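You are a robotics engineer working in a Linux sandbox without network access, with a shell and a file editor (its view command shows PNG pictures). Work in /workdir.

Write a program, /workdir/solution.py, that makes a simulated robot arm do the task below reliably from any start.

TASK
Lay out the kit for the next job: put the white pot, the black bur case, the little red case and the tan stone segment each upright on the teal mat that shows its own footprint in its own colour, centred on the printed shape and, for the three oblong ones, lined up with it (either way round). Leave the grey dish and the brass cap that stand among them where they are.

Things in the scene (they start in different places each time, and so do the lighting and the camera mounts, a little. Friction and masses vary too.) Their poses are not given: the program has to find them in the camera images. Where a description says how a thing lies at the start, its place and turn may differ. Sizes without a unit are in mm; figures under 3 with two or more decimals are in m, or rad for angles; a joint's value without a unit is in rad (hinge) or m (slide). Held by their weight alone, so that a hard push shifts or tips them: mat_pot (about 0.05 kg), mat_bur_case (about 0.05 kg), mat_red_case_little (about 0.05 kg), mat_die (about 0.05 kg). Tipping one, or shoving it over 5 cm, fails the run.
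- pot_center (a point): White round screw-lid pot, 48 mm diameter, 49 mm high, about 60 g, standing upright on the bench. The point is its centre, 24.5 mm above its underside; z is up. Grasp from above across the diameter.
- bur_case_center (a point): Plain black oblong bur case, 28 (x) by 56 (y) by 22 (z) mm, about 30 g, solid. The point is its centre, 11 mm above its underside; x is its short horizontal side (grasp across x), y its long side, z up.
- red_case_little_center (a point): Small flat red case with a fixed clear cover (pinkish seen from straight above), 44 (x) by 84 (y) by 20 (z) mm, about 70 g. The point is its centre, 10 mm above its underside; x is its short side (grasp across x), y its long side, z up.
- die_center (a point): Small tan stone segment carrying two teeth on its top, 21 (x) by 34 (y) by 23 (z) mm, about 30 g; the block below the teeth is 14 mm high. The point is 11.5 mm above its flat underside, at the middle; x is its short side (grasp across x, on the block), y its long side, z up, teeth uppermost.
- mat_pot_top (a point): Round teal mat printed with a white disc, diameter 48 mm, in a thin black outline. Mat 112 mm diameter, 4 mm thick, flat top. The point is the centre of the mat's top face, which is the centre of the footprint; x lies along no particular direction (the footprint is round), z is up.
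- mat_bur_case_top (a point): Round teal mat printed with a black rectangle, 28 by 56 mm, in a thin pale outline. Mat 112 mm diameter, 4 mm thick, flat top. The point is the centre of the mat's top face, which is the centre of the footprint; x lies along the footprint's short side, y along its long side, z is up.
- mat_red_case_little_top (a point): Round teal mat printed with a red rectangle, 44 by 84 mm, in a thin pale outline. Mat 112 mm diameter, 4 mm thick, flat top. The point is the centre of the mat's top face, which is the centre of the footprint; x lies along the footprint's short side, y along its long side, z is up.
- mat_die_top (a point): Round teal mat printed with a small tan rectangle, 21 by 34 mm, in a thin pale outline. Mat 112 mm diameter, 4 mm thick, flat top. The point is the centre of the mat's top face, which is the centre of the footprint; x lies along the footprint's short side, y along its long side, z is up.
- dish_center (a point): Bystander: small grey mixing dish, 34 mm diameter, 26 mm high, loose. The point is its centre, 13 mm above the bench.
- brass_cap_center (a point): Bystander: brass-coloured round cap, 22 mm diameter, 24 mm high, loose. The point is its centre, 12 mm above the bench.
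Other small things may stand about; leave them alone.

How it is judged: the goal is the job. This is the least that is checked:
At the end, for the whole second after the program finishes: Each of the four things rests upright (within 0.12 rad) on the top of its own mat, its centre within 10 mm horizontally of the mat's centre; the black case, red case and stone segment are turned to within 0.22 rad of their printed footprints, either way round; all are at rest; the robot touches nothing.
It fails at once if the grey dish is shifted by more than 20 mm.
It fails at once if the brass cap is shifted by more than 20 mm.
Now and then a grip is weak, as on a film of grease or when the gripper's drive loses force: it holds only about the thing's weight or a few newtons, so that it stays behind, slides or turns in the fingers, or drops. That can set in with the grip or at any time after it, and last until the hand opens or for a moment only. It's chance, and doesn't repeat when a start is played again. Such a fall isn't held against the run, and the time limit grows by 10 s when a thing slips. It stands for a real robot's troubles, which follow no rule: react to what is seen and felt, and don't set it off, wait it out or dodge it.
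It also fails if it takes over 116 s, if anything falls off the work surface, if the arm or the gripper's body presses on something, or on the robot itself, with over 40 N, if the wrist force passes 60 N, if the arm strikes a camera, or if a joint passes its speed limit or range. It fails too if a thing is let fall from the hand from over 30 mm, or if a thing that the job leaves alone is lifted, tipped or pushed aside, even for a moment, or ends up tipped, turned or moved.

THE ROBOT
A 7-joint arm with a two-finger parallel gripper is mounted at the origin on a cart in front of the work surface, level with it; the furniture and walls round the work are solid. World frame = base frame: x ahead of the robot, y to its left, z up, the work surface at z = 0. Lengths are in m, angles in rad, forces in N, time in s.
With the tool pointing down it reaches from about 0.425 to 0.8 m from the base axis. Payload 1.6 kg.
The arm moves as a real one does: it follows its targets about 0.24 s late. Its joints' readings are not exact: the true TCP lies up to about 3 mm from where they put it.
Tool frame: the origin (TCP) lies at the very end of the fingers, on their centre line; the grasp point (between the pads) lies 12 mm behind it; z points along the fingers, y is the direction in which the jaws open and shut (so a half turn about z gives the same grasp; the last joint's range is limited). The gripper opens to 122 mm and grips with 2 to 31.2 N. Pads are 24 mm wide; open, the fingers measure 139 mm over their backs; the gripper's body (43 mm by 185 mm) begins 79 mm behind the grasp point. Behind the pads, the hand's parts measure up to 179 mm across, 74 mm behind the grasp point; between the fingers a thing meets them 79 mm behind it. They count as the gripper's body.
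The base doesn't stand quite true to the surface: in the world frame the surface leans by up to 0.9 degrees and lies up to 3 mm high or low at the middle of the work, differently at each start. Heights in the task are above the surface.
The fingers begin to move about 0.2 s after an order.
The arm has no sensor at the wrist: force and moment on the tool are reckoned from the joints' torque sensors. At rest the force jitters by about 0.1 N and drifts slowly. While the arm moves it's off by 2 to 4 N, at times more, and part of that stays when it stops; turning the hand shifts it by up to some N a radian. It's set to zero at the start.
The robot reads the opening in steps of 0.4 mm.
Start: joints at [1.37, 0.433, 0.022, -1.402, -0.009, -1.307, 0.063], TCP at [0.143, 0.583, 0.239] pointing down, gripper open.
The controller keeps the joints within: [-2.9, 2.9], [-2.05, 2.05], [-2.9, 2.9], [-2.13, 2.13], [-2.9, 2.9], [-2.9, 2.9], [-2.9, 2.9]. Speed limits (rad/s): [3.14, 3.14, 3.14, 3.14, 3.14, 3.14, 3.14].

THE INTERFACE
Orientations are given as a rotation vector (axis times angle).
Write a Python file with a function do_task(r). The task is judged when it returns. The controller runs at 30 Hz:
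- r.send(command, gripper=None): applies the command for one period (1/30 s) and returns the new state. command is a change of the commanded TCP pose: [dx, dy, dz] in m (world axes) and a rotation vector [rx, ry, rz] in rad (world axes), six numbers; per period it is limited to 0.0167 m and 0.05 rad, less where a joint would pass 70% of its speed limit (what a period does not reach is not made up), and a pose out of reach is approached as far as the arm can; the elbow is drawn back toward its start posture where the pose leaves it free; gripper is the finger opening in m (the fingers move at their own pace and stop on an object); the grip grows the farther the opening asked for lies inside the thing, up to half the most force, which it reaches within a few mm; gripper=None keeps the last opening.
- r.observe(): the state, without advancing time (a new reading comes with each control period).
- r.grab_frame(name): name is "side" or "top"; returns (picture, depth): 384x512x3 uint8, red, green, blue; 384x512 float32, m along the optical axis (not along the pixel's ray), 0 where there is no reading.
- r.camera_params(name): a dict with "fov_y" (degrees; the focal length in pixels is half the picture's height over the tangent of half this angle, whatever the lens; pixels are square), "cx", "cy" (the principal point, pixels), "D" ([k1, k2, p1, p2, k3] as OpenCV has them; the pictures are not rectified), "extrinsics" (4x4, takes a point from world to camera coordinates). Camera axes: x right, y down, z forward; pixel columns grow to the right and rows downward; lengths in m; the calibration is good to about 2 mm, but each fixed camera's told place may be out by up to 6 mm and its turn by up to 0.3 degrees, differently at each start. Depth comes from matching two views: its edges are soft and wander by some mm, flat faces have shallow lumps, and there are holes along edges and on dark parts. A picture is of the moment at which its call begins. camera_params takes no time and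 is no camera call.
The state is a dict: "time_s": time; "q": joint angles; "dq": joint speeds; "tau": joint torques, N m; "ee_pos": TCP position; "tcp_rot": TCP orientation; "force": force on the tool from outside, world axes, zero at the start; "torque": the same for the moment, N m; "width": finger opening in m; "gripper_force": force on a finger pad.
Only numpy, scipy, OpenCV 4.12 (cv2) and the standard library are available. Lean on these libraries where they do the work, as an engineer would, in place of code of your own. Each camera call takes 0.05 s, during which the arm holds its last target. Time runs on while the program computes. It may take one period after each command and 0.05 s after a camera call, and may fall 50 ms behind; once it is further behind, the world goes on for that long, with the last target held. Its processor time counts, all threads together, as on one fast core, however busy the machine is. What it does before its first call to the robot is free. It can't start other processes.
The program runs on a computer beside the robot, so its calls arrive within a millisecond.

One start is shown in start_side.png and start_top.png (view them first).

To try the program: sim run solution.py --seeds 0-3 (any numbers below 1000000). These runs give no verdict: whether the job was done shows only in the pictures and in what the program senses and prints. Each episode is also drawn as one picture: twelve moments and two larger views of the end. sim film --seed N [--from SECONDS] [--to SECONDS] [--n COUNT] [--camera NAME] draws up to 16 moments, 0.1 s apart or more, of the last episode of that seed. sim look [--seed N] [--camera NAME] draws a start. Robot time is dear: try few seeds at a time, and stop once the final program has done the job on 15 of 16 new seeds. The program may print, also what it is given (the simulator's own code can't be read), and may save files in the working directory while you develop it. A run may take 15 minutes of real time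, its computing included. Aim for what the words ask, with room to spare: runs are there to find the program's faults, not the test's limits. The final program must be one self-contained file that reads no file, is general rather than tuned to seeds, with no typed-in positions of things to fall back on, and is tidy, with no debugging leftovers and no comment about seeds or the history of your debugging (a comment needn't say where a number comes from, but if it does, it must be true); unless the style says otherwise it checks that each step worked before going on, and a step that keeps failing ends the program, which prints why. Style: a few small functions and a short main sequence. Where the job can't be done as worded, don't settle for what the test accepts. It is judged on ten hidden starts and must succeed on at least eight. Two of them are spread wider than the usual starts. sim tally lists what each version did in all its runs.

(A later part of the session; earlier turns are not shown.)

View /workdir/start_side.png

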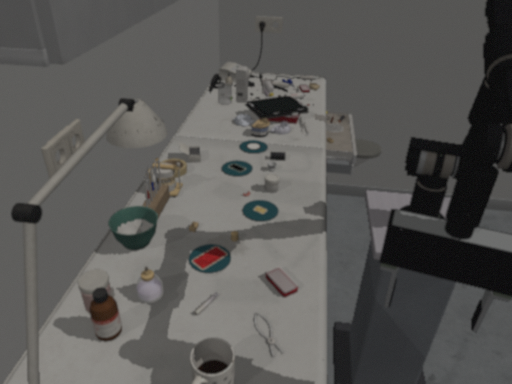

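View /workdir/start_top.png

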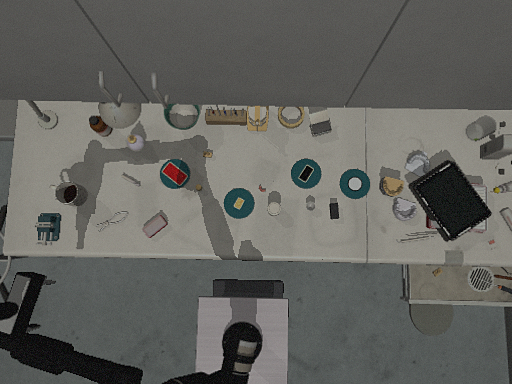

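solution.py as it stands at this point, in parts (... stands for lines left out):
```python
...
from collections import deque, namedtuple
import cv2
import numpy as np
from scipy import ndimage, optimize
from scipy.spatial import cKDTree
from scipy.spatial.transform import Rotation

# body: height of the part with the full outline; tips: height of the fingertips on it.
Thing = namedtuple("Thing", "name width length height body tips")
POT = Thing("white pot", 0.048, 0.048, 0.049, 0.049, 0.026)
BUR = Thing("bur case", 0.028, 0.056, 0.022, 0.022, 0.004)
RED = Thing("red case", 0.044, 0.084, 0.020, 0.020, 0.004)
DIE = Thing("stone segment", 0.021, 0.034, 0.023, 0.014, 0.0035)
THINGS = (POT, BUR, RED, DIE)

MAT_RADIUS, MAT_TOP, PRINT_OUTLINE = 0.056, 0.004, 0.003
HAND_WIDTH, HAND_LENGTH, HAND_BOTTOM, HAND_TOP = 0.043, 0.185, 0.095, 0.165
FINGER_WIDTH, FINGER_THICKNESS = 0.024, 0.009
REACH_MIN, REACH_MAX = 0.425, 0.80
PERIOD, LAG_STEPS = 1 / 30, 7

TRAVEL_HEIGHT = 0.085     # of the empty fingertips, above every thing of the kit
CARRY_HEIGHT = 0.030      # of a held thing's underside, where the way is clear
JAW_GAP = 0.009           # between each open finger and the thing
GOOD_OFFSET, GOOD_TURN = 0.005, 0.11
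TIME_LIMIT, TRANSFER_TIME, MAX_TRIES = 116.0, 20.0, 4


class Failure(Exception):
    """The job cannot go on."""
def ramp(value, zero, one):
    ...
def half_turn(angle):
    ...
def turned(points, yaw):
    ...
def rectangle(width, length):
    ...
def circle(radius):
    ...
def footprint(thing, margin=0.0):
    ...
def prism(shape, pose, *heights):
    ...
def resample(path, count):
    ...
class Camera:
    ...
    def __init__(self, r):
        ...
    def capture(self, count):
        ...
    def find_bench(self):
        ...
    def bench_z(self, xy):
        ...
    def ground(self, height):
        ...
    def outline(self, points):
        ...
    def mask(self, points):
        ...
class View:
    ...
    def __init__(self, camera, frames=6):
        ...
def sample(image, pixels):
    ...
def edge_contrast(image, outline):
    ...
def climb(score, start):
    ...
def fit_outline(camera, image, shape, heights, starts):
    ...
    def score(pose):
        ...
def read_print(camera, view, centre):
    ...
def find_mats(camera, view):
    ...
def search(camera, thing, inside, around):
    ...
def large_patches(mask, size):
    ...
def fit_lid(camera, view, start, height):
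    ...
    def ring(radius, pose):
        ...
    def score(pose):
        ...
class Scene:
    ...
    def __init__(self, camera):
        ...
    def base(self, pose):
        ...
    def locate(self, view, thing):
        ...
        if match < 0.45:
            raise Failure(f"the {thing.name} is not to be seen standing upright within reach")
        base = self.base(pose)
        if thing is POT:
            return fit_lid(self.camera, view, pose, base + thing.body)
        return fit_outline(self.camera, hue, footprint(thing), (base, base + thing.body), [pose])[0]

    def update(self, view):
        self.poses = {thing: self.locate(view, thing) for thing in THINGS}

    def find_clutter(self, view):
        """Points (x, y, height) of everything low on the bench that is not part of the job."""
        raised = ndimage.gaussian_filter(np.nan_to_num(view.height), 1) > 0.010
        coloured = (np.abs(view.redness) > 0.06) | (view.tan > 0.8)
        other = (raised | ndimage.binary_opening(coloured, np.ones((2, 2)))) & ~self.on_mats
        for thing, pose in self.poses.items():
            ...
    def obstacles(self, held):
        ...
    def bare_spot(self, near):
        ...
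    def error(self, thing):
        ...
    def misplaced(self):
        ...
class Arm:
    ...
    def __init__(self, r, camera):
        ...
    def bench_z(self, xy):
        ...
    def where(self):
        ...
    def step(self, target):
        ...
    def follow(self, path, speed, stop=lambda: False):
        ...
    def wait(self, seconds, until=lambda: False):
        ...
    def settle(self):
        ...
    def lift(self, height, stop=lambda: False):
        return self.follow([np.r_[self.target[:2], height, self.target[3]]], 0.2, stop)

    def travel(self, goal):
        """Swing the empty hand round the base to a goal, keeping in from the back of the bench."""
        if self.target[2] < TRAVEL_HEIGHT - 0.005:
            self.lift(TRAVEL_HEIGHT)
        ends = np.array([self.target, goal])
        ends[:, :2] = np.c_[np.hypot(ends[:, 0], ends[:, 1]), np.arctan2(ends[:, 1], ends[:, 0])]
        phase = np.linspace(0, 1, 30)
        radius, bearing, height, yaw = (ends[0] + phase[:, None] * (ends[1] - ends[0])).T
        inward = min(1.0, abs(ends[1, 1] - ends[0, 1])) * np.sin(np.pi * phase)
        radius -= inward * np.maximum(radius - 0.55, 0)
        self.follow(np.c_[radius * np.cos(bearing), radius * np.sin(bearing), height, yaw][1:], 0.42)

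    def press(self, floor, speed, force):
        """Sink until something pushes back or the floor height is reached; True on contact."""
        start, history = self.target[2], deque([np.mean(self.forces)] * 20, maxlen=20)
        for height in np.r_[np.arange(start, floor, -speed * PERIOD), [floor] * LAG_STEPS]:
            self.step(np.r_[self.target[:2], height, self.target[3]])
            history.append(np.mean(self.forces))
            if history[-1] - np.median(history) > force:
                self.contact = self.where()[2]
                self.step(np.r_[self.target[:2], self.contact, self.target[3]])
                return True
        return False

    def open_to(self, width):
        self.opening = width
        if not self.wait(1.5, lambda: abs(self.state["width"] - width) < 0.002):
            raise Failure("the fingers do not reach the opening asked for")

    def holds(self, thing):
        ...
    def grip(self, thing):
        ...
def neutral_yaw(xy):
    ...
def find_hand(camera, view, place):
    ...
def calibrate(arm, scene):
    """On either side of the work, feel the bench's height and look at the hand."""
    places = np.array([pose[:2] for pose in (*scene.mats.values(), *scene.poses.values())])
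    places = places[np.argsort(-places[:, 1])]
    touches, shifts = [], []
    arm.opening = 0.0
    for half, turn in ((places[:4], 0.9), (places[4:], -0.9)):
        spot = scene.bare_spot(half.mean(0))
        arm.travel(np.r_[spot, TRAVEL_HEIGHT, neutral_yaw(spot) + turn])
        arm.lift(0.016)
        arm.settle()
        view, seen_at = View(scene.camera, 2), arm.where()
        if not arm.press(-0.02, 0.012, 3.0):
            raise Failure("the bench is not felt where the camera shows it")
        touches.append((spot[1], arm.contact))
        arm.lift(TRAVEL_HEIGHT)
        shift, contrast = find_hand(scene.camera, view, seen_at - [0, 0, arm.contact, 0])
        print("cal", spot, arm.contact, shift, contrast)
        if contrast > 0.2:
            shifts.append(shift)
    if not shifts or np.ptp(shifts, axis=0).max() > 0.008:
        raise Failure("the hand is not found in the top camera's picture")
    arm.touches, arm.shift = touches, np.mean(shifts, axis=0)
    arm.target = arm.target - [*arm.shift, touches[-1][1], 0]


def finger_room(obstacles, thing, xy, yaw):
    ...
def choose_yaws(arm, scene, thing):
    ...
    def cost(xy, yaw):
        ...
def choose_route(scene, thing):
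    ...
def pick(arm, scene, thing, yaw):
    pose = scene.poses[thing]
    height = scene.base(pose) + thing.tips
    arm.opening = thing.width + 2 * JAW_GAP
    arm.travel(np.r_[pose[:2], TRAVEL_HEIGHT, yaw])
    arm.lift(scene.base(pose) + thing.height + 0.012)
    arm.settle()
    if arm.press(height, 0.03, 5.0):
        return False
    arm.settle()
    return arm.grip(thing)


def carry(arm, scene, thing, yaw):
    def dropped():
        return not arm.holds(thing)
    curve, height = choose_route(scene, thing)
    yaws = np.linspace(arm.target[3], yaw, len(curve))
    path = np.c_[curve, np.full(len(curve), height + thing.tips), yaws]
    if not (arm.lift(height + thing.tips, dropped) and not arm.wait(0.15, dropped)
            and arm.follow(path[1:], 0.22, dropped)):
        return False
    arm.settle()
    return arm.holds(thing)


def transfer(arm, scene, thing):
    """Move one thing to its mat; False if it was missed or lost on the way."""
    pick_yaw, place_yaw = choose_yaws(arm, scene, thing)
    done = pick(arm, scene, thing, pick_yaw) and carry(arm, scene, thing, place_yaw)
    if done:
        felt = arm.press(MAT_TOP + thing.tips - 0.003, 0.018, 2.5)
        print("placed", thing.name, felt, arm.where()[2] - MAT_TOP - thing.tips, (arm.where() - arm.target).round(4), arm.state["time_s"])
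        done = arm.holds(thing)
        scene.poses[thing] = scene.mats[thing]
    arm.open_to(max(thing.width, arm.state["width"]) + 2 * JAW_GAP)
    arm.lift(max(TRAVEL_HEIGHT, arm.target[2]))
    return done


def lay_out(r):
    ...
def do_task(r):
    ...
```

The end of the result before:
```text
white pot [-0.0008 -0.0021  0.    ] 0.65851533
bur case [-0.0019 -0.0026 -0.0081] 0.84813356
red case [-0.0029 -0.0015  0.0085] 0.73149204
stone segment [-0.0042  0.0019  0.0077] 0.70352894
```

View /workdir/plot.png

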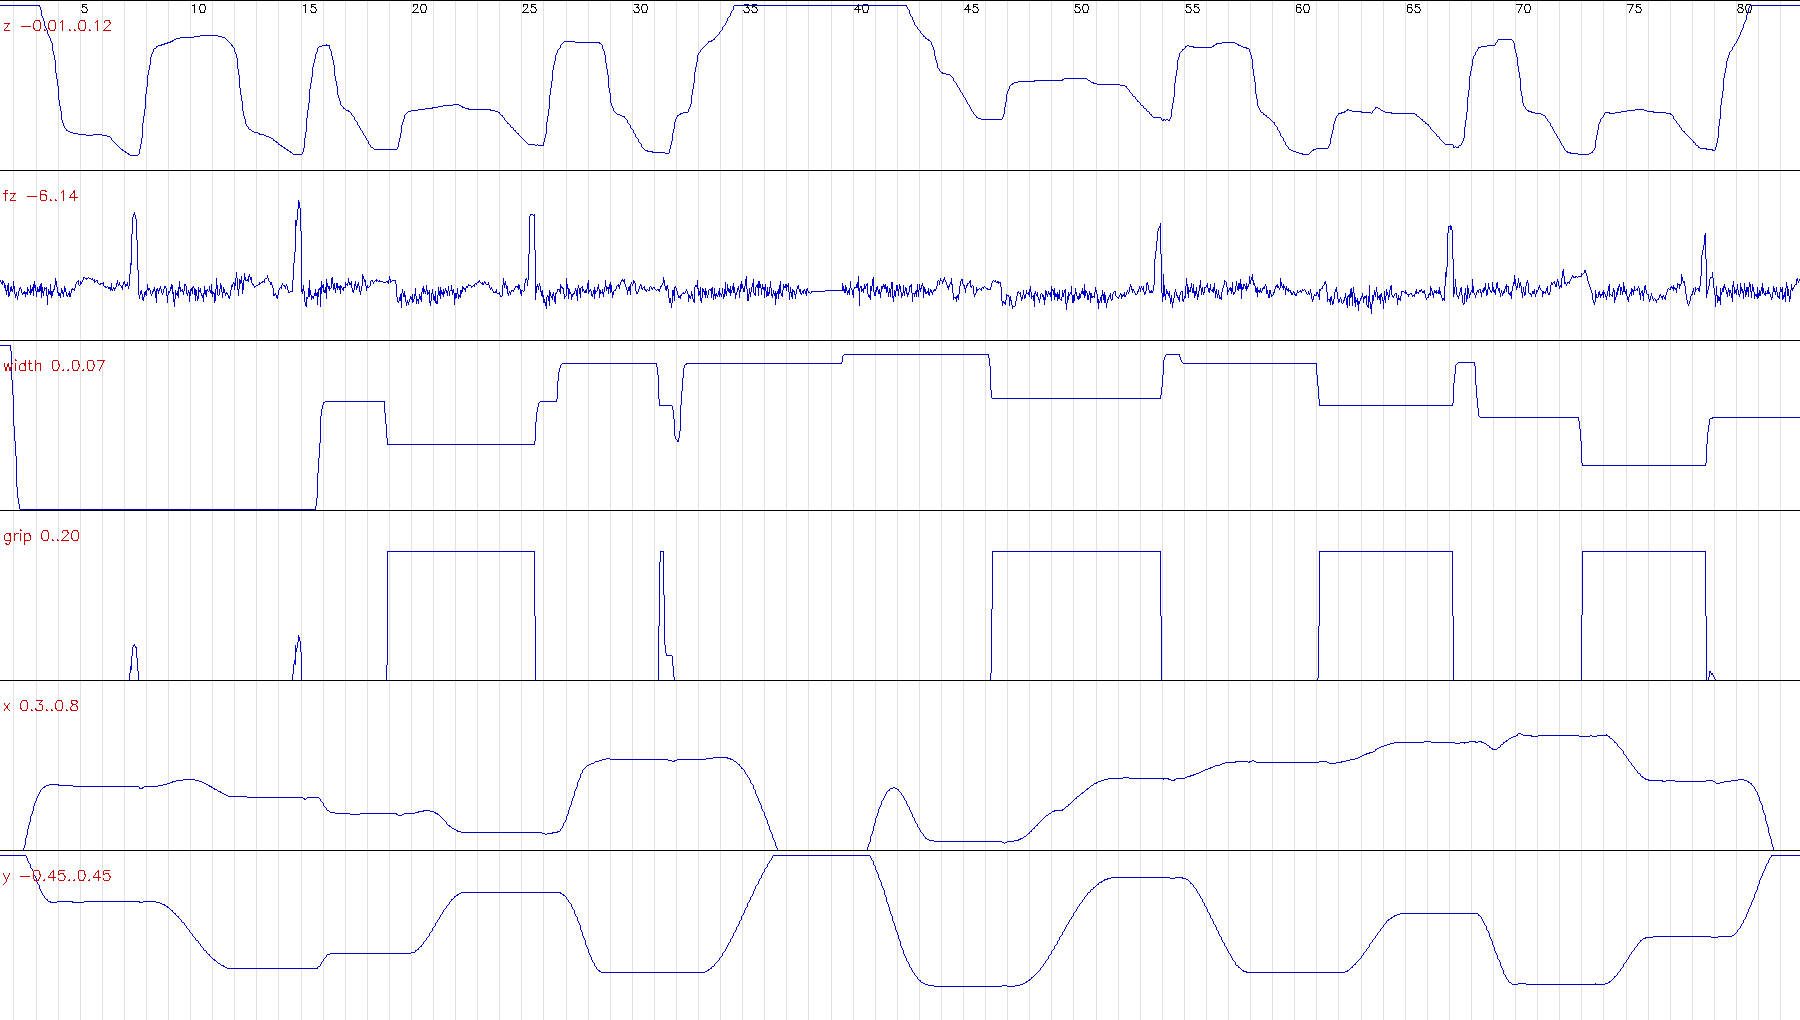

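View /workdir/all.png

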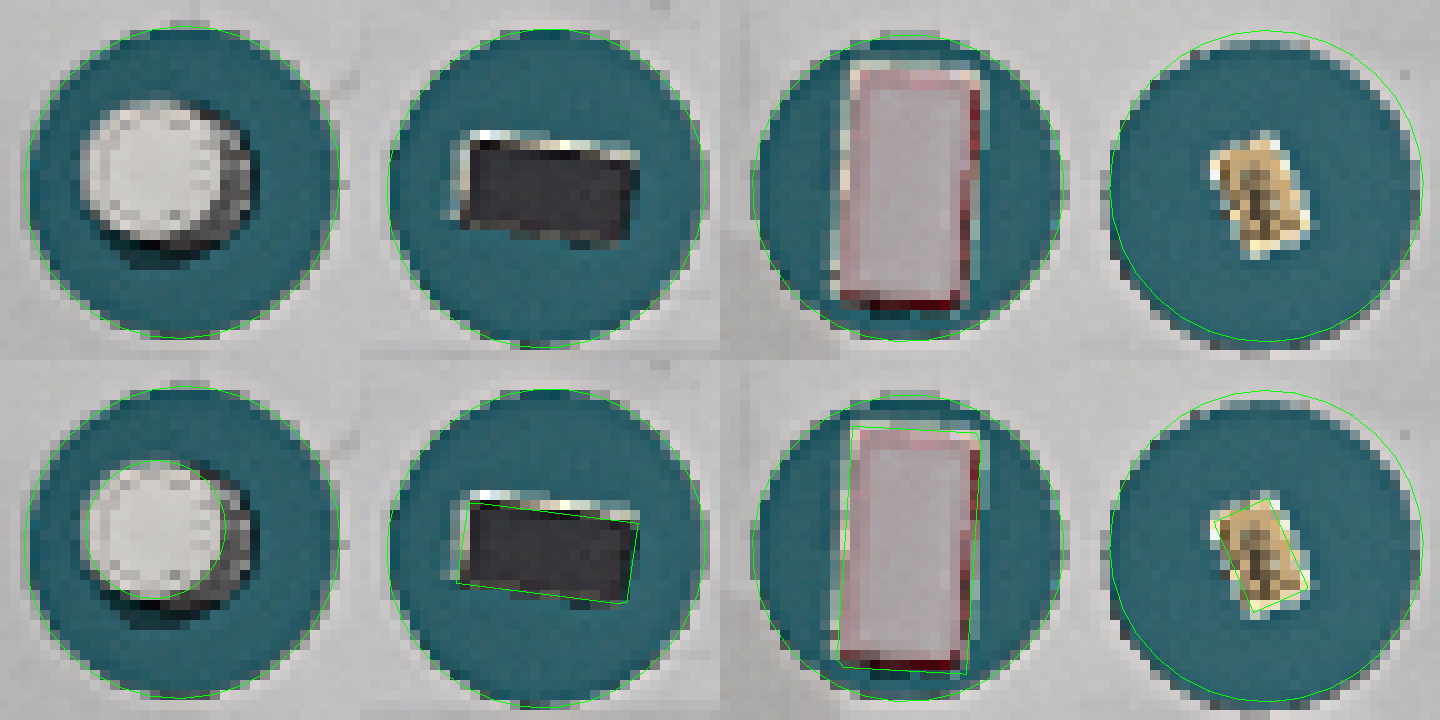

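```bash
cd /workdir; cat > tr.py <<'E'
import sys,pickle,numpy as np
d=pickle.load(open(f'data/r{sys.argv[1]}.pkl','rb'));L=d['log'];cmd=np.cumsum([l[0][:3] for l in L],0)+L[0][2]['ee_pos']
a,b=map(float,sys.argv[2:4]);k=int(sys.argv[4])
for i in range(0,len(L),k):
    s=L[i][2]
    if a<=s['time_s']<=b: print('%.2f'%s['time_s'],(cmd[i]*1e3).round(1),(s['ee_pos']*1e3).round(1),s['force'].round(1),round(s['width']*1e3,1),round(s['gripper_force'],1))
E
python3 tr.py 881a 76 79.6 2; echo; python3 tr.py 881a 69.5 74 3; echo;  python3 tr.py 881a 31 32.3 2
```

```text
76.03 [504.5   6.1  35.4] [511.7   1.6  36.1] [-4.1 -0.6 -0.7] 18.8 15.6
76.10 [504.5   6.1  35.4] [511.    2.3  36. ] [-4.5 -0.9 -0.9] 18.8 15.6
76.17 [504.4   6.2  35.3] [510.5   2.6  35.8] [-4.2 -0.4 -0.4] 18.8 15.6
76.23 [504.2   6.4  35.2] [510.2   2.8  35.7] [-4.3 -0.5 -1. ] 18.8 15.6
76.30 [504.    6.5  35.2] [510.    2.9  35.7] [-4.4 -0.7 -1. ] 18.8 15.6
76.37 [503.8   6.7  35.1] [509.8   3.1  35.6] [-3.7 -1.2 -1.4] 18.8 15.6
76.43 [503.6   6.8  35. ] [509.6   3.4  35.5] [-3.1 -1.1 -1.1] 18.8 15.6
76.50 [503.5   6.9  35. ] [509.4   3.7  35.5] [-3.  -1.  -0.9] 18.8 15.6
76.57 [503.4   7.   35. ] [509.2   3.9  35.4] [-2.8 -0.8 -0.5] 18.8 15.6
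76.63 [503.3   7.   33.6] [509.1   4.1  35.4] [-2.5 -0.8 -1.1] 18.8 15.6
76.70 [503.3   7.   32.3] [509.    4.3  35.2] [-2.1 -1.1 -0.6] 18.8 15.6
76.77 [503.2   7.   31.1] [509.    4.4  35. ] [-2.4 -0.8 -1.1] 18.8 15.6
76.83 [503.2   7.   29.9] [509.1   4.5  34.8] [-2.6 -1.  -0.3] 18.8 15.6
76.90 [503.1   6.9  28.7] [509.3   4.5  34.5] [-2.8 -1.2  0. ] 18.8 15.6
76.97 [503.    6.9  27.5] [509.5   4.5  34.3] [-3.  -0.6  0.2] 18.8 15.6
77.03 [502.9   6.9  26.3] [509.7   4.5  34. ] [-3.4 -0.2  0.3] 18.8 15.6
77.10 [502.7   6.8  25.1] [509.8   4.5  32.8] [-4.3 -0.4  0.3] 18.8 15.6
77.17 [502.6   6.8  23.9] [509.3   4.5  31. ] [-3.6 -0.4  0. ] 18.8 15.6
77.23 [502.5   6.8  22.7] [509.    4.4  29.2] [-3.1  0.7  0.2] 18.8 15.6
77.30 [502.5   6.7  21.5] [508.6   4.4  27.4] [-3.  -0.  -0.3] 18.8 15.6
77.37 [502.5   6.7  20.3] [508.3   4.4  25.7] [-3.3  0.6  0.7] 18.8 15.6
77.43 [502.5   6.7  19.1] [508.1   4.3  24.1] [-4.1  0.6  0.2] 18.8 15.6
77.50 [502.6   6.7  17.9] [508.    4.3  22.6] [-4.5 -0.   0.9] 18.8 15.6
77.57 [502.6   6.7  16.7] [507.9   4.3  21.3] [-4.4 -0.3  1.5] 18.8 15.6
77.63 [502.7   6.7  15.5] [507.9   4.3  20. ] [-3.6 -0.9  1. ] 18.8 15.6
77.70 [502.8   6.7  14.3] [507.9   4.3  18.7] [-4.1 -1.1  0.3] 18.8 15.6
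77.77 [502.9   6.7  13.1] [508.    4.2  17.5] [-4.4 -1.  -1.4] 18.8 15.6
77.83 [502.9   6.7  11.9] [508.    4.4  16.3] [-3.7  0.2 -1.8] 18.8 15.6
77.90 [503.    6.6  10.7] [508.1   4.8  15.1] [-3.7  0.5 -1.2] 18.8 15.6
77.97 [503.    6.5   9.5] [508.2   5.1  13.8] [-3.6 -0.1 -0.5] 18.8 15.6
78.03 [503.1   6.4   8.3] [508.3   5.   12.6] [-3.9 -0.8  0.3] 18.8 15.6
78.10 [503.1   6.4   7.1] [508.3   4.7  11.4] [-4.2 -0.5 -0.5] 18.8 15.6
78.17 [503.1   6.3   5.9] [508.4   4.5  10.2] [-3.4 -1.5  0.4] 18.8 15.6
78.23 [503.2   6.3   5.7] [508.4   4.3   9. ] [-3.4 -1.1  0.2] 18.8 15.6
78.30 [503.2   6.3   5.7] [508.4   4.2   7.9] [-3.8 -0.2  0. ] 18.8 15.6
78.37 [503.2   6.3   5.7] [508.4   4.1   7.3] [-4.7  0.   1.1] 18.8 15.6
78.43 [503.2   6.3   5.6] [508.6   4.    7.3] [-4.8 -0.   4.1] 18.8 15.6
78.50 [503.2   6.3   5.5] [508.6   4.    7.2] [-5.2  0.   5.3] 18.8 15.6
78.57 [503.2   6.3   5.4] [508.6   4.    7.2] [-5.7  0.1  6.6] 18.8 15.6
78.63 [503.2   6.4   5.2] [509.9   4.    6.7] [-2.1  0.6  0.8] 20.7 0.0
78.70 [502.9   6.4   5.2] [511.1   3.8   5.9] [-3.1  0.  -0.1] 30.6 0.0
78.77 [502.7   6.4   5.2] [510.1   3.4   5.8] [-4. -0.  1.] 37.2 0.8
78.83 [502.5   6.6   7.4] [510.4   2.9   5.8] [-3.8 -0.1  1.6] 38.7 1.0
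78.90 [502.2   6.7  13.1] [510.2   2.6   5.8] [-3.4  0.1  1.7] 38.7 0.7
78.97 [502.1   6.9  22. ] [508.9   2.5   5.7] [-1.7  0.3  0.8] 39.1 0.5
79.03 [502.1   7.1  33.2] [506.    2.5   5.9] [-3.1  0.6 -0.9] 39.1 0.0
79.10 [502.4   7.3  45.7] [502.    2.6   9.6] [-2.6 -0.2  0.5] 39.1 0.0
79.17 [502.8   7.5  58.1] [500.3   2.9  17. ] [-3.9 -0.4 -0.7] 39.1 0.0
79.23 [503.1   7.7  69.3] [502.3   3.5  27.5] [-3.6 -1.  -0.9] 39.1 0.0
79.30 [503.5   7.7  78.2] [504.6   4.3  38.6] [-3.2  1.3  0.2] 39.1 0.0
79.37 [503.9   7.7  83.9] [505.6   4.8  49.7] [-2.5  0.3 -0. ] 39.1 0.0
79.43 [504.2   7.6  85.9] [506.    5.1  59.8] [-3.3 -0.1 -0.1] 39.1 0.0
79.50 [504.6   8.4  86.1] [506.5   5.4  68.2] [-4.6  0.4  0.3] 39.1 0.0
79.57 [504.9  10.9  86.6] [507.3   5.4  74.7] [-3.2  0.6 -0.1] 39.1 0.0

69.50 [ 637.4 -235.5   84.9] [ 626.1 -199.5   93.1] [-3.4 -0.1 -0.3] 39.1 0.0
69.60 [ 640.7 -246.5   84.8] [ 631.3 -223.3   93.1] [-3.2 -0.4  0.8] 39.1 0.0
69.70 [ 642.2 -251.6   84.8] [ 636.4 -239.6   92.9] [-3.5 -0.  -0.4] 39.1 0.0
69.80 [ 642.3 -251.9   82.3] [ 640.2 -250.8   92.8] [-3.3  0.1 -0.9] 39.1 0.0
69.90 [ 642.3 -251.9   70.7] [ 642.9 -256.8   91.1] [-3.7 -0.3  1. ] 39.1 0.0
70.00 [ 642.3 -251.9   54.3] [ 644.8 -256.5   84.4] [-3.4 -0.3  1.1] 39.1 0.0
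70.10 [ 642.2 -251.8   40.3] [ 650.  -253.9   73.6] [-3.  -0.2  0.4] 39.1 0.0
70.20 [ 641.7 -252.    34.8] [ 653.1 -252.8   60. ] [-2.5 -0.4  0.6] 39.1 0.0
70.30 [ 641.2 -252.4   34.8] [ 650.1 -251.5   46.9] [-2.3 -0.2 -0.9] 39.1 0.0
70.40 [ 640.7 -252.9   34.8] [ 647.8 -252.    40.2] [-2.6 -0.2 -0.6] 39.1 0.0
70.50 [ 640.4 -253.3   34.8] [ 647.3 -253.7   37.6] [-2.1 -0.7  0.9] 39.1 0.0
70.60 [ 640.3 -253.3   34.4] [ 646.4 -255.1   36.4] [-2.5  0.5 -0.2] 39.1 0.0
70.70 [ 640.3 -253.1   34.2] [ 645.6 -256.6   35.7] [-2.5 -0.1 -0.6] 39.1 0.0
70.80 [ 640.4 -252.7   34.1] [ 644.9 -258.    35.2] [-1.3  1.  -0.3] 39.1 0.0
70.90 [ 640.7 -252.1   34.1] [ 644.7 -257.9   34.9] [-2.2  0.4 -0.7] 39.1 0.0
71.00 [ 640.9 -251.7   34.1] [ 645.4 -255.7   34.5] [-1.7  0.4 -0.1] 39.1 0.0
71.10 [ 641.  -251.6   33.1] [ 645.7 -254.5   34.3] [-2.3 -0.4  0.5] 39.1 0.0
71.20 [ 641.  -251.6   30.1] [ 645.8 -253.9   33.9] [-2.4 -0.7 -0.2] 39.1 0.0
71.30 [ 641.1 -251.7   27.1] [ 646.1 -253.7   32.6] [-3.  -1.2 -0.2] 39.1 0.0
71.40 [ 641.1 -251.9   24.1] [ 646.5 -253.8   30.6] [-2.4 -0.5  0.1] 39.1 0.0
71.50 [ 641.  -252.    21.1] [ 647.  -254.1   28.2] [-3.1  0.3 -0.4] 39.1 0.0
71.60 [ 640.8 -252.1   18.1] [ 646.8 -254.2   25.2] [-1.8 -0.1  0.2] 39.1 0.0
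71.70 [ 640.7 -252.1   15.1] [ 646.5 -254.3   22.2] [-1.4 -0.4  1. ] 39.1 0.0
71.80 [ 640.6 -252.2   12.1] [ 646.3 -254.4   19.1] [-2.   0.3  0.4] 39.1 0.0
71.90 [ 640.6 -252.2    9.1] [ 646.2 -254.4   16.1] [-3.3  0.1  1.3] 39.1 0.0
72.00 [ 640.6 -252.2    6.1] [ 646.1 -254.5   13.1] [-2.3  1.   0.5] 39.1 0.0
72.10 [ 640.6 -252.2    3.1] [ 646.1 -254.5   10.1] [-2.1 -0.7  1. ] 39.1 0.0
72.20 [ 640.6 -252.2    2.6] [ 646.  -254.5    7.2] [-4.  -0.5  0.9] 39.1 0.0
72.30 [ 640.6 -252.3    2.6] [ 645.9 -254.4    4.8] [-3.5 -0.4  0.6] 39.1 0.0
72.40 [ 640.7 -252.3    2.6] [ 646.  -254.5    3.8] [-2.5  0.   0.9] 39.1 0.0
72.50 [ 640.7 -252.3    2.6] [ 646.  -254.5    3.3] [-2.9  0.1  1.4] 39.1 0.0
72.60 [ 640.7 -252.3    2.6] [ 645.9 -254.5    3. ] [-2.3  0.   1.7] 39.1 0.0
72.70 [ 640.8 -252.3    2.7] [ 645.7 -254.4    2.8] [-1.9 -0.4  1.6] 39.1 0.0
72.80 [ 640.9 -252.3    2.8] [ 645.6 -254.4    2.6] [-2.  -0.3  1.6] 39.1 0.0
72.90 [ 641.  -252.4    3. ] [ 645.4 -254.3    2.5] [-2.2 -0.3  1.7] 36.8 0.0
73.00 [ 641.1 -252.4    3.2] [ 645.3 -254.3    2.4] [-2.4 -0.5  2.1] 21.1 0.2
73.10 [ 641.2 -252.4    3.3] [ 645.3 -254.3    2.4] [-2.1 -0.8  2.2] 18.8 15.6
73.20 [ 641.4 -252.5    3.5] [ 645.3 -254.3    2.4] [-2.4 -0.8  1.9] 18.8 15.6
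73.30 [ 641.5 -252.5    6. ] [ 645.3 -254.2    2.5] [-2.4 -0.6  1.1] 18.8 15.6
73.40 [ 641.6 -252.6   16.5] [ 645.5 -254.2    3.2] [-2.5 -0.5  0.3] 18.8 15.6
73.50 [ 641.7 -252.6   28.5] [ 645.2 -254.     4.6] [-2.7 -0.5 -1. ] 18.8 15.6
73.60 [ 642.  -252.8   33.7] [ 644.2 -253.6    8.6] [-2.1  1.5 -1.2] 18.8 15.6
73.70 [ 642.3 -252.9   33.7] [ 645.7 -254.4   19.2] [-1.2 -0.8 -0.8] 18.8 15.6
73.80 [ 641.9 -252.2   33.7] [ 647.6 -255.3   27. ] [-2.8 -0.8 -0.2] 18.8 15.6
73.90 [ 640.1 -248.9   33.7] [ 647.4 -255.1   30.5] [-2.4  0.2 -0.6] 18.8 15.6
74.00 [ 637.  -243.1   33.7] [ 647.1 -254.2   33. ] [-2.4  0.2  0. ] 18.8 15.6

31.03 [ 568.  -189.1    4.2] [ 573.3 -191.4    3.9] [-6.   5.8  0.1] 62.0 0.0
31.10 [ 568.  -189.1    4.3] [ 573.2 -191.4    3.8] [-6.   6.1 -0. ] 62.0 0.0
31.17 [ 568.  -189.1    4.5] [ 573.1 -191.4    3.7] [-6.3  6.   0.2] 55.5 0.0
31.23 [ 568.  -189.1    4.6] [ 574.1 -191.5    3.5] [-5.7  5.3 -0.1] 44.4 12.9
31.30 [ 567.9 -189.1    4.8] [ 574.2 -191.6    3.5] [-6.5  5.   0.7] 44.4 15.6
31.37 [ 567.8 -189.1    5. ] [ 574.2 -191.6    3.5] [-6.6  5.1  0.7] 44.4 15.6
31.43 [ 567.7 -189.1    5.1] [ 574.2 -191.6    3.5] [-6.6  5.2  1.6] 44.4 15.6
31.50 [ 567.6 -189.1    7.6] [ 574.2 -191.6    3.1] [-6.4  4.3  0.2] 44.4 3.4
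31.57 [ 567.6 -189.    14. ] [ 573.5 -191.4    3. ] [-7.2  5.1  0.3] 44.4 3.0
31.63 [ 567.6 -189.    22.4] [ 572.5 -191.2    3.1] [-6.3  5.4 -0.2] 44.4 3.0
31.70 [ 567.7 -189.1   30.1] [ 570.8 -190.7    5.4] [-6.7  6.2 -1.3] 44.4 3.0
31.77 [ 568.1 -189.2   34.6] [ 569.8 -190.4   10.7] [-5.9  5.6 -2.1] 44.4 3.0
31.83 [ 568.4 -189.3   35.2] [ 568.5 -190.2   17.1] [-5.8  5.9  0.1] 42.9 2.7
31.90 [ 568.8 -189.4   35.2] [ 569.4 -190.6   23.9] [-6.3  6.4 -1.2] 35.6 0.0
31.97 [ 569.1 -189.5   35.2] [ 571.3 -191.2   28.9] [-6.7  6.2  0.5] 30.6 0.0
32.03 [ 569.3 -189.5   35.2] [ 572.7 -191.5   31.8] [-6.   5.  -0.1] 29.5 0.0
32.10 [ 569.4 -189.5   35.2] [ 573.4 -191.6   33.3] [-6.8  5.4 -0.9] 29.1 0.0
32.17 [ 569.4 -189.5   35.4] [ 573.7 -191.6   34.1] [-7.4  5.8 -0.6] 35.6 0.0
32.23 [ 569.3 -189.5   35.5] [ 574.  -191.7   34.6] [-7.1  5.1 -0.5] 47.1 0.0
32.30 [ 569.2 -189.4   35.5] [ 574.2 -191.7   34.9] [-7.1  5.  -0.2] 57.8 0.0
```

```bash
cd /workdir; python3 - <<'E'
s=open('solution.py').read()
def rep(a,b):
    global s
    assert s.count(a)==1,a
    s=s.replace(a,b)
rep("0.022, 0.022, 0.004)","0.022, 0.022, 0.007)");rep("0.020, 0.020, 0.004)","0.020, 0.020, 0.006)");rep("0.014, 0.0035)","0.014, 0.0055)")
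rep("JAW_GAP = 0.009           # between each open finger and the thing","JAW_GAP, RELEASE_GAP = 0.009, 0.013     # between each open finger and the thing")
rep('''    def update(self, view):
''','''    def update(self, view):
        for thing, mat in self.mats.items():
            mat[:2] = fit_outline(self.camera, view.teal, circle(MAT_RADIUS), [MAT_TOP], [mat])[0][:2]
''')
rep('''        return self.follow([np.r_[self.target[:2], height, self.target[3]]], 0.2, stop)
''','''        return self.follow([np.r_[self.target[:2], height, self.target[3]]], 0.2, stop)

    def rise(self, height, stop=lambda: False):
        """Leave the ground, gathering speed slowly: a brisk reversal swings the hand sideways."""
        speed = 0.012
        while self.target[2] < height - 1e-6 and not stop():
            left = height - self.target[2]
            speed = min(speed * 1.11, 0.16, np.sqrt(0.8 * left))
            self.step(self.target + [0, 0, min(speed * PERIOD, left), 0])
        return not stop()
''')
rep('''        if self.target[2] < TRAVEL_HEIGHT - 0.005:
            self.lift(TRAVEL_HEIGHT)
''','''        self.rise(TRAVEL_HEIGHT)
''')
a=s.index("    def press(");b=s.index("    def open_to")
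s=s[:a]+'''    def press(self, expected, floor, force):
        """Sink to a floor height, creeping from the expected one on; returns where it met something."""
        history, speed = deque([np.mean(self.forces)] * 20, maxlen=20), 0.01
        arrived = 0
        while arrived < LAG_STEPS + 3:
            speed = min(speed * 1.15, np.clip(3 * (self.target[2] - expected), 0.011, 0.04))
            self.step(np.r_[self.target[:2], max(self.target[2] - speed * PERIOD, floor), self.target[3]])
            arrived += self.target[2] == floor
            history.append(np.mean(self.forces))
            if history[-1] - np.median(history) > force:
                contact = self.where()[2]
                self.step(np.r_[self.target[:2], contact + 0.0005, self.target[3]])
                return contact
        return None

'''+s[b:]
a=s.index("        if not arm.press(-0.02");b=s.index("        if contrast > 0.2")
s=s[:a]+'''        bench = arm.press(0.012, -0.02, 3.0)
        if bench is None:
            raise Failure("the bench is not felt where the camera shows it")
        touches.append((spot[1], bench))
        arm.rise(TRAVEL_HEIGHT)
        shift, contrast = find_hand(scene.camera, view, seen_at - [0, 0, bench, 0])
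        print("cal", spot, bench, shift, contrast)
'''+s[b:]
rep("if arm.press(height, 0.03, 5.0):\n        return False\n    arm.settle()\n","if arm.press(height - 0.003, height, 5.0) is not None:\n        return False\n")
rep("arm.lift(height + thing.tips, dropped)","arm.rise(height + thing.tips, dropped)")
rep("felt = arm.press(MAT_TOP + thing.tips - 0.003, 0.018, 2.5)","felt = arm.press(MAT_TOP + thing.tips, MAT_TOP + thing.tips - 0.004, 2.5)\n        arm.wait(0.15)")
rep("felt, arm.where()[2] - MAT_TOP - thing.tips,","felt and round(felt - MAT_TOP - thing.tips, 4),")
rep("scene.poses[thing] = scene.mats[thing]","scene.poses[thing] = scene.mats[thing].copy()")
rep('''arm.state["width"]) + 2 * JAW_GAP)
    arm.lift(max(TRAVEL_HEIGHT, arm.target[2]))''','''arm.state["width"]) + 2 * (RELEASE_GAP if done else JAW_GAP))
    arm.rise(TRAVEL_HEIGHT)''')
open('solution.py','w').write(s)
s=open('wrap.txt').read()
rep("        st=s.r.send(c,g);","        if s.log and g is not None and s.log[-1][1] is not None and g!=s.log[-1][1] and s.log[-1][2]['ee_pos'][2]<.05: s.grab_frame('top')\n        st=s.r.send(c,g);")
open('wrap.txt','w').write(s)
E
cat solution.py wrap.txt > dev.py; sim run dev.py --seeds 2-5
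```

```text
seed 2: ran (74.74 s, 1.81 s of it while the program computed)
  peaks (forces smoothed over 0.04 s; joint_speed as a share of its limit): {'wrist_N': 10.4, 'joint_speed': 0.33}
  printed:
    log 4146
    cal [0.44943618 0.1468527 ] -0.004197331972624134 [-0.00611537 -0.00376887] 0.3568764328956604
    cal [ 0.6041917  -0.09809403] -0.003685946408340581 [-0.00723286 -0.00057369] 0.40671858191490173
    placed stone segment -0.001 [-0.0003 -0.0001 -0.0006  0.0021] 28.725
    placed white pot -0.0006 [-0.0003 -0.0006 -0.0005  0.002 ] 39.525
    placed red case 0.0007 [-0.0004 -0.0002 -0.0005  0.0027] 52.625
    placed bur case 0.0011 [-0.0002  0.0001 -0.0005  0.002 ] 64.925
    white pot: 2.5 mm and 0.00 rad from its print
    bur case: 3.7 mm and 0.02 rad from its print
    red case: 2.1 mm and 0.00 rad from its print
    stone segment: 1.4 mm and 0.02 rad from its print
    The kit is laid out.
seed 3: ran (75.98 s, 1.88 s of it while the program computed)
  peaks (forces smoothed over 0.04 s; joint_speed as a share of its limit): {'wrist_N': 10.29, 'joint_speed': 0.28}
  printed:
    log 508c
    cal [0.5121011  0.21205985] -0.0035521592635165793 [-4.83378692e-05  5.56750144e-03] 0.3413352072238922
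    cal [ 0.54337766 -0.18795205] -0.004959669337106872 [-0.0012577   0.00475459] 0.26266151666641235
    placed white pot -0.0005 [-0.0001 -0.0002 -0.0005  0.0001] 28.8417
    placed bur case -0.0014 [-0.0001  0.0001 -0.0006 -0.0006] 40.9083
    placed stone segment -0.0005 [-0.0005 -0.0001 -0.0006 -0.0001] 52.7083
    placed red case -0.0011 [-0.0001  0.0001 -0.0005 -0.0006] 67.2083
    white pot: 4.0 mm and 0.00 rad from its print
    bur case: 1.4 mm and 0.01 rad from its print
    red case: 3.2 mm and 0.00 rad from its print
    stone segment: 1.2 mm and 0.02 rad from its print
    The kit is laid out.
seed 4: ran (71.14 s, 1.81 s of it while the program computed)
  peaks (forces smoothed over 0.04 s; joint_speed as a share of its limit): {'wrist_N': 10.82, 'joint_speed': 0.37}
  printed:
    log 1142
    cal [0.48088984 0.10570619] 0.012844012201420311 [ 0.00356613 -0.00138717] 0.39694106578826904
    cal [ 0.40021764 -0.27879513] 0.012644907205066488 [ 0.00387898 -0.00120884] 0.2614654302597046
    placed bur case None [-0.0004 -0.     -0.0001 -0.0055] 28.275
    placed red case 0.0004 [ 0.0006  0.0001 -0.0005 -0.0053] 39.975
    placed stone segment 0.0002 [-0.0004 -0.0001 -0.0006 -0.0054] 51.7083
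    placed white pot -0.0011 [ 0.0006  0.     -0.0005 -0.0051] 62.475
    white pot: 2.1 mm and 0.00 rad from its print
    bur case: 3.6 mm and 0.03 rad from its print
    red case: 1.3 mm and 0.00 rad from its print
    stone segment: 1.6 mm and 0.02 rad from its print
    The kit is laid out.
seed 5: ran (72.17 s, 1.83 s of it while the program computed)
  peaks (forces smoothed over 0.04 s; joint_speed as a share of its limit): {'wrist_N': 10.74, 'joint_speed': 0.35}
  printed:
    log 316b
    cal [0.59105128 0.00941327] 0.0017239581105990278 [-0.00120976 -0.00075382] 0.34443381428718567
    cal [ 0.5608404  -0.19943274] 0.0017100069786033997 [-0.00121947  0.00195805] 0.2756509482860565
    placed red case -0.0008 [ 0.     -0.     -0.0005 -0.0008] 28.8
    placed stone segment -0.0019 [-0.0015  0.0005 -0.0006 -0.0003] 40.5667
    placed white pot -0.0004 [-0.0001 -0.0001 -0.0005 -0.0003] 53.9
    placed bur case -0.0014 [-0.0002 -0.0002 -0.0007  0.0036] 64.7
    white pot: 3.4 mm and 0.00 rad from its print
    bur case: 2.2 mm and 0.03 rad from its print
    red case: 0.4 mm and 0.01 rad from its print
    stone segment: 1.9 mm and 0.01 rad from its print
    The kit is laid out.
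seed 2 drawn, picture: /workdir/pics/film_21_2.png
seed 3 drawn, picture: /workdir/pics/film_21_3.png
seed 4 drawn, picture: /workdir/pics/film_21_4.png
seed 5 drawn, picture: /workdir/pics/film_21_5.png
4 run
```

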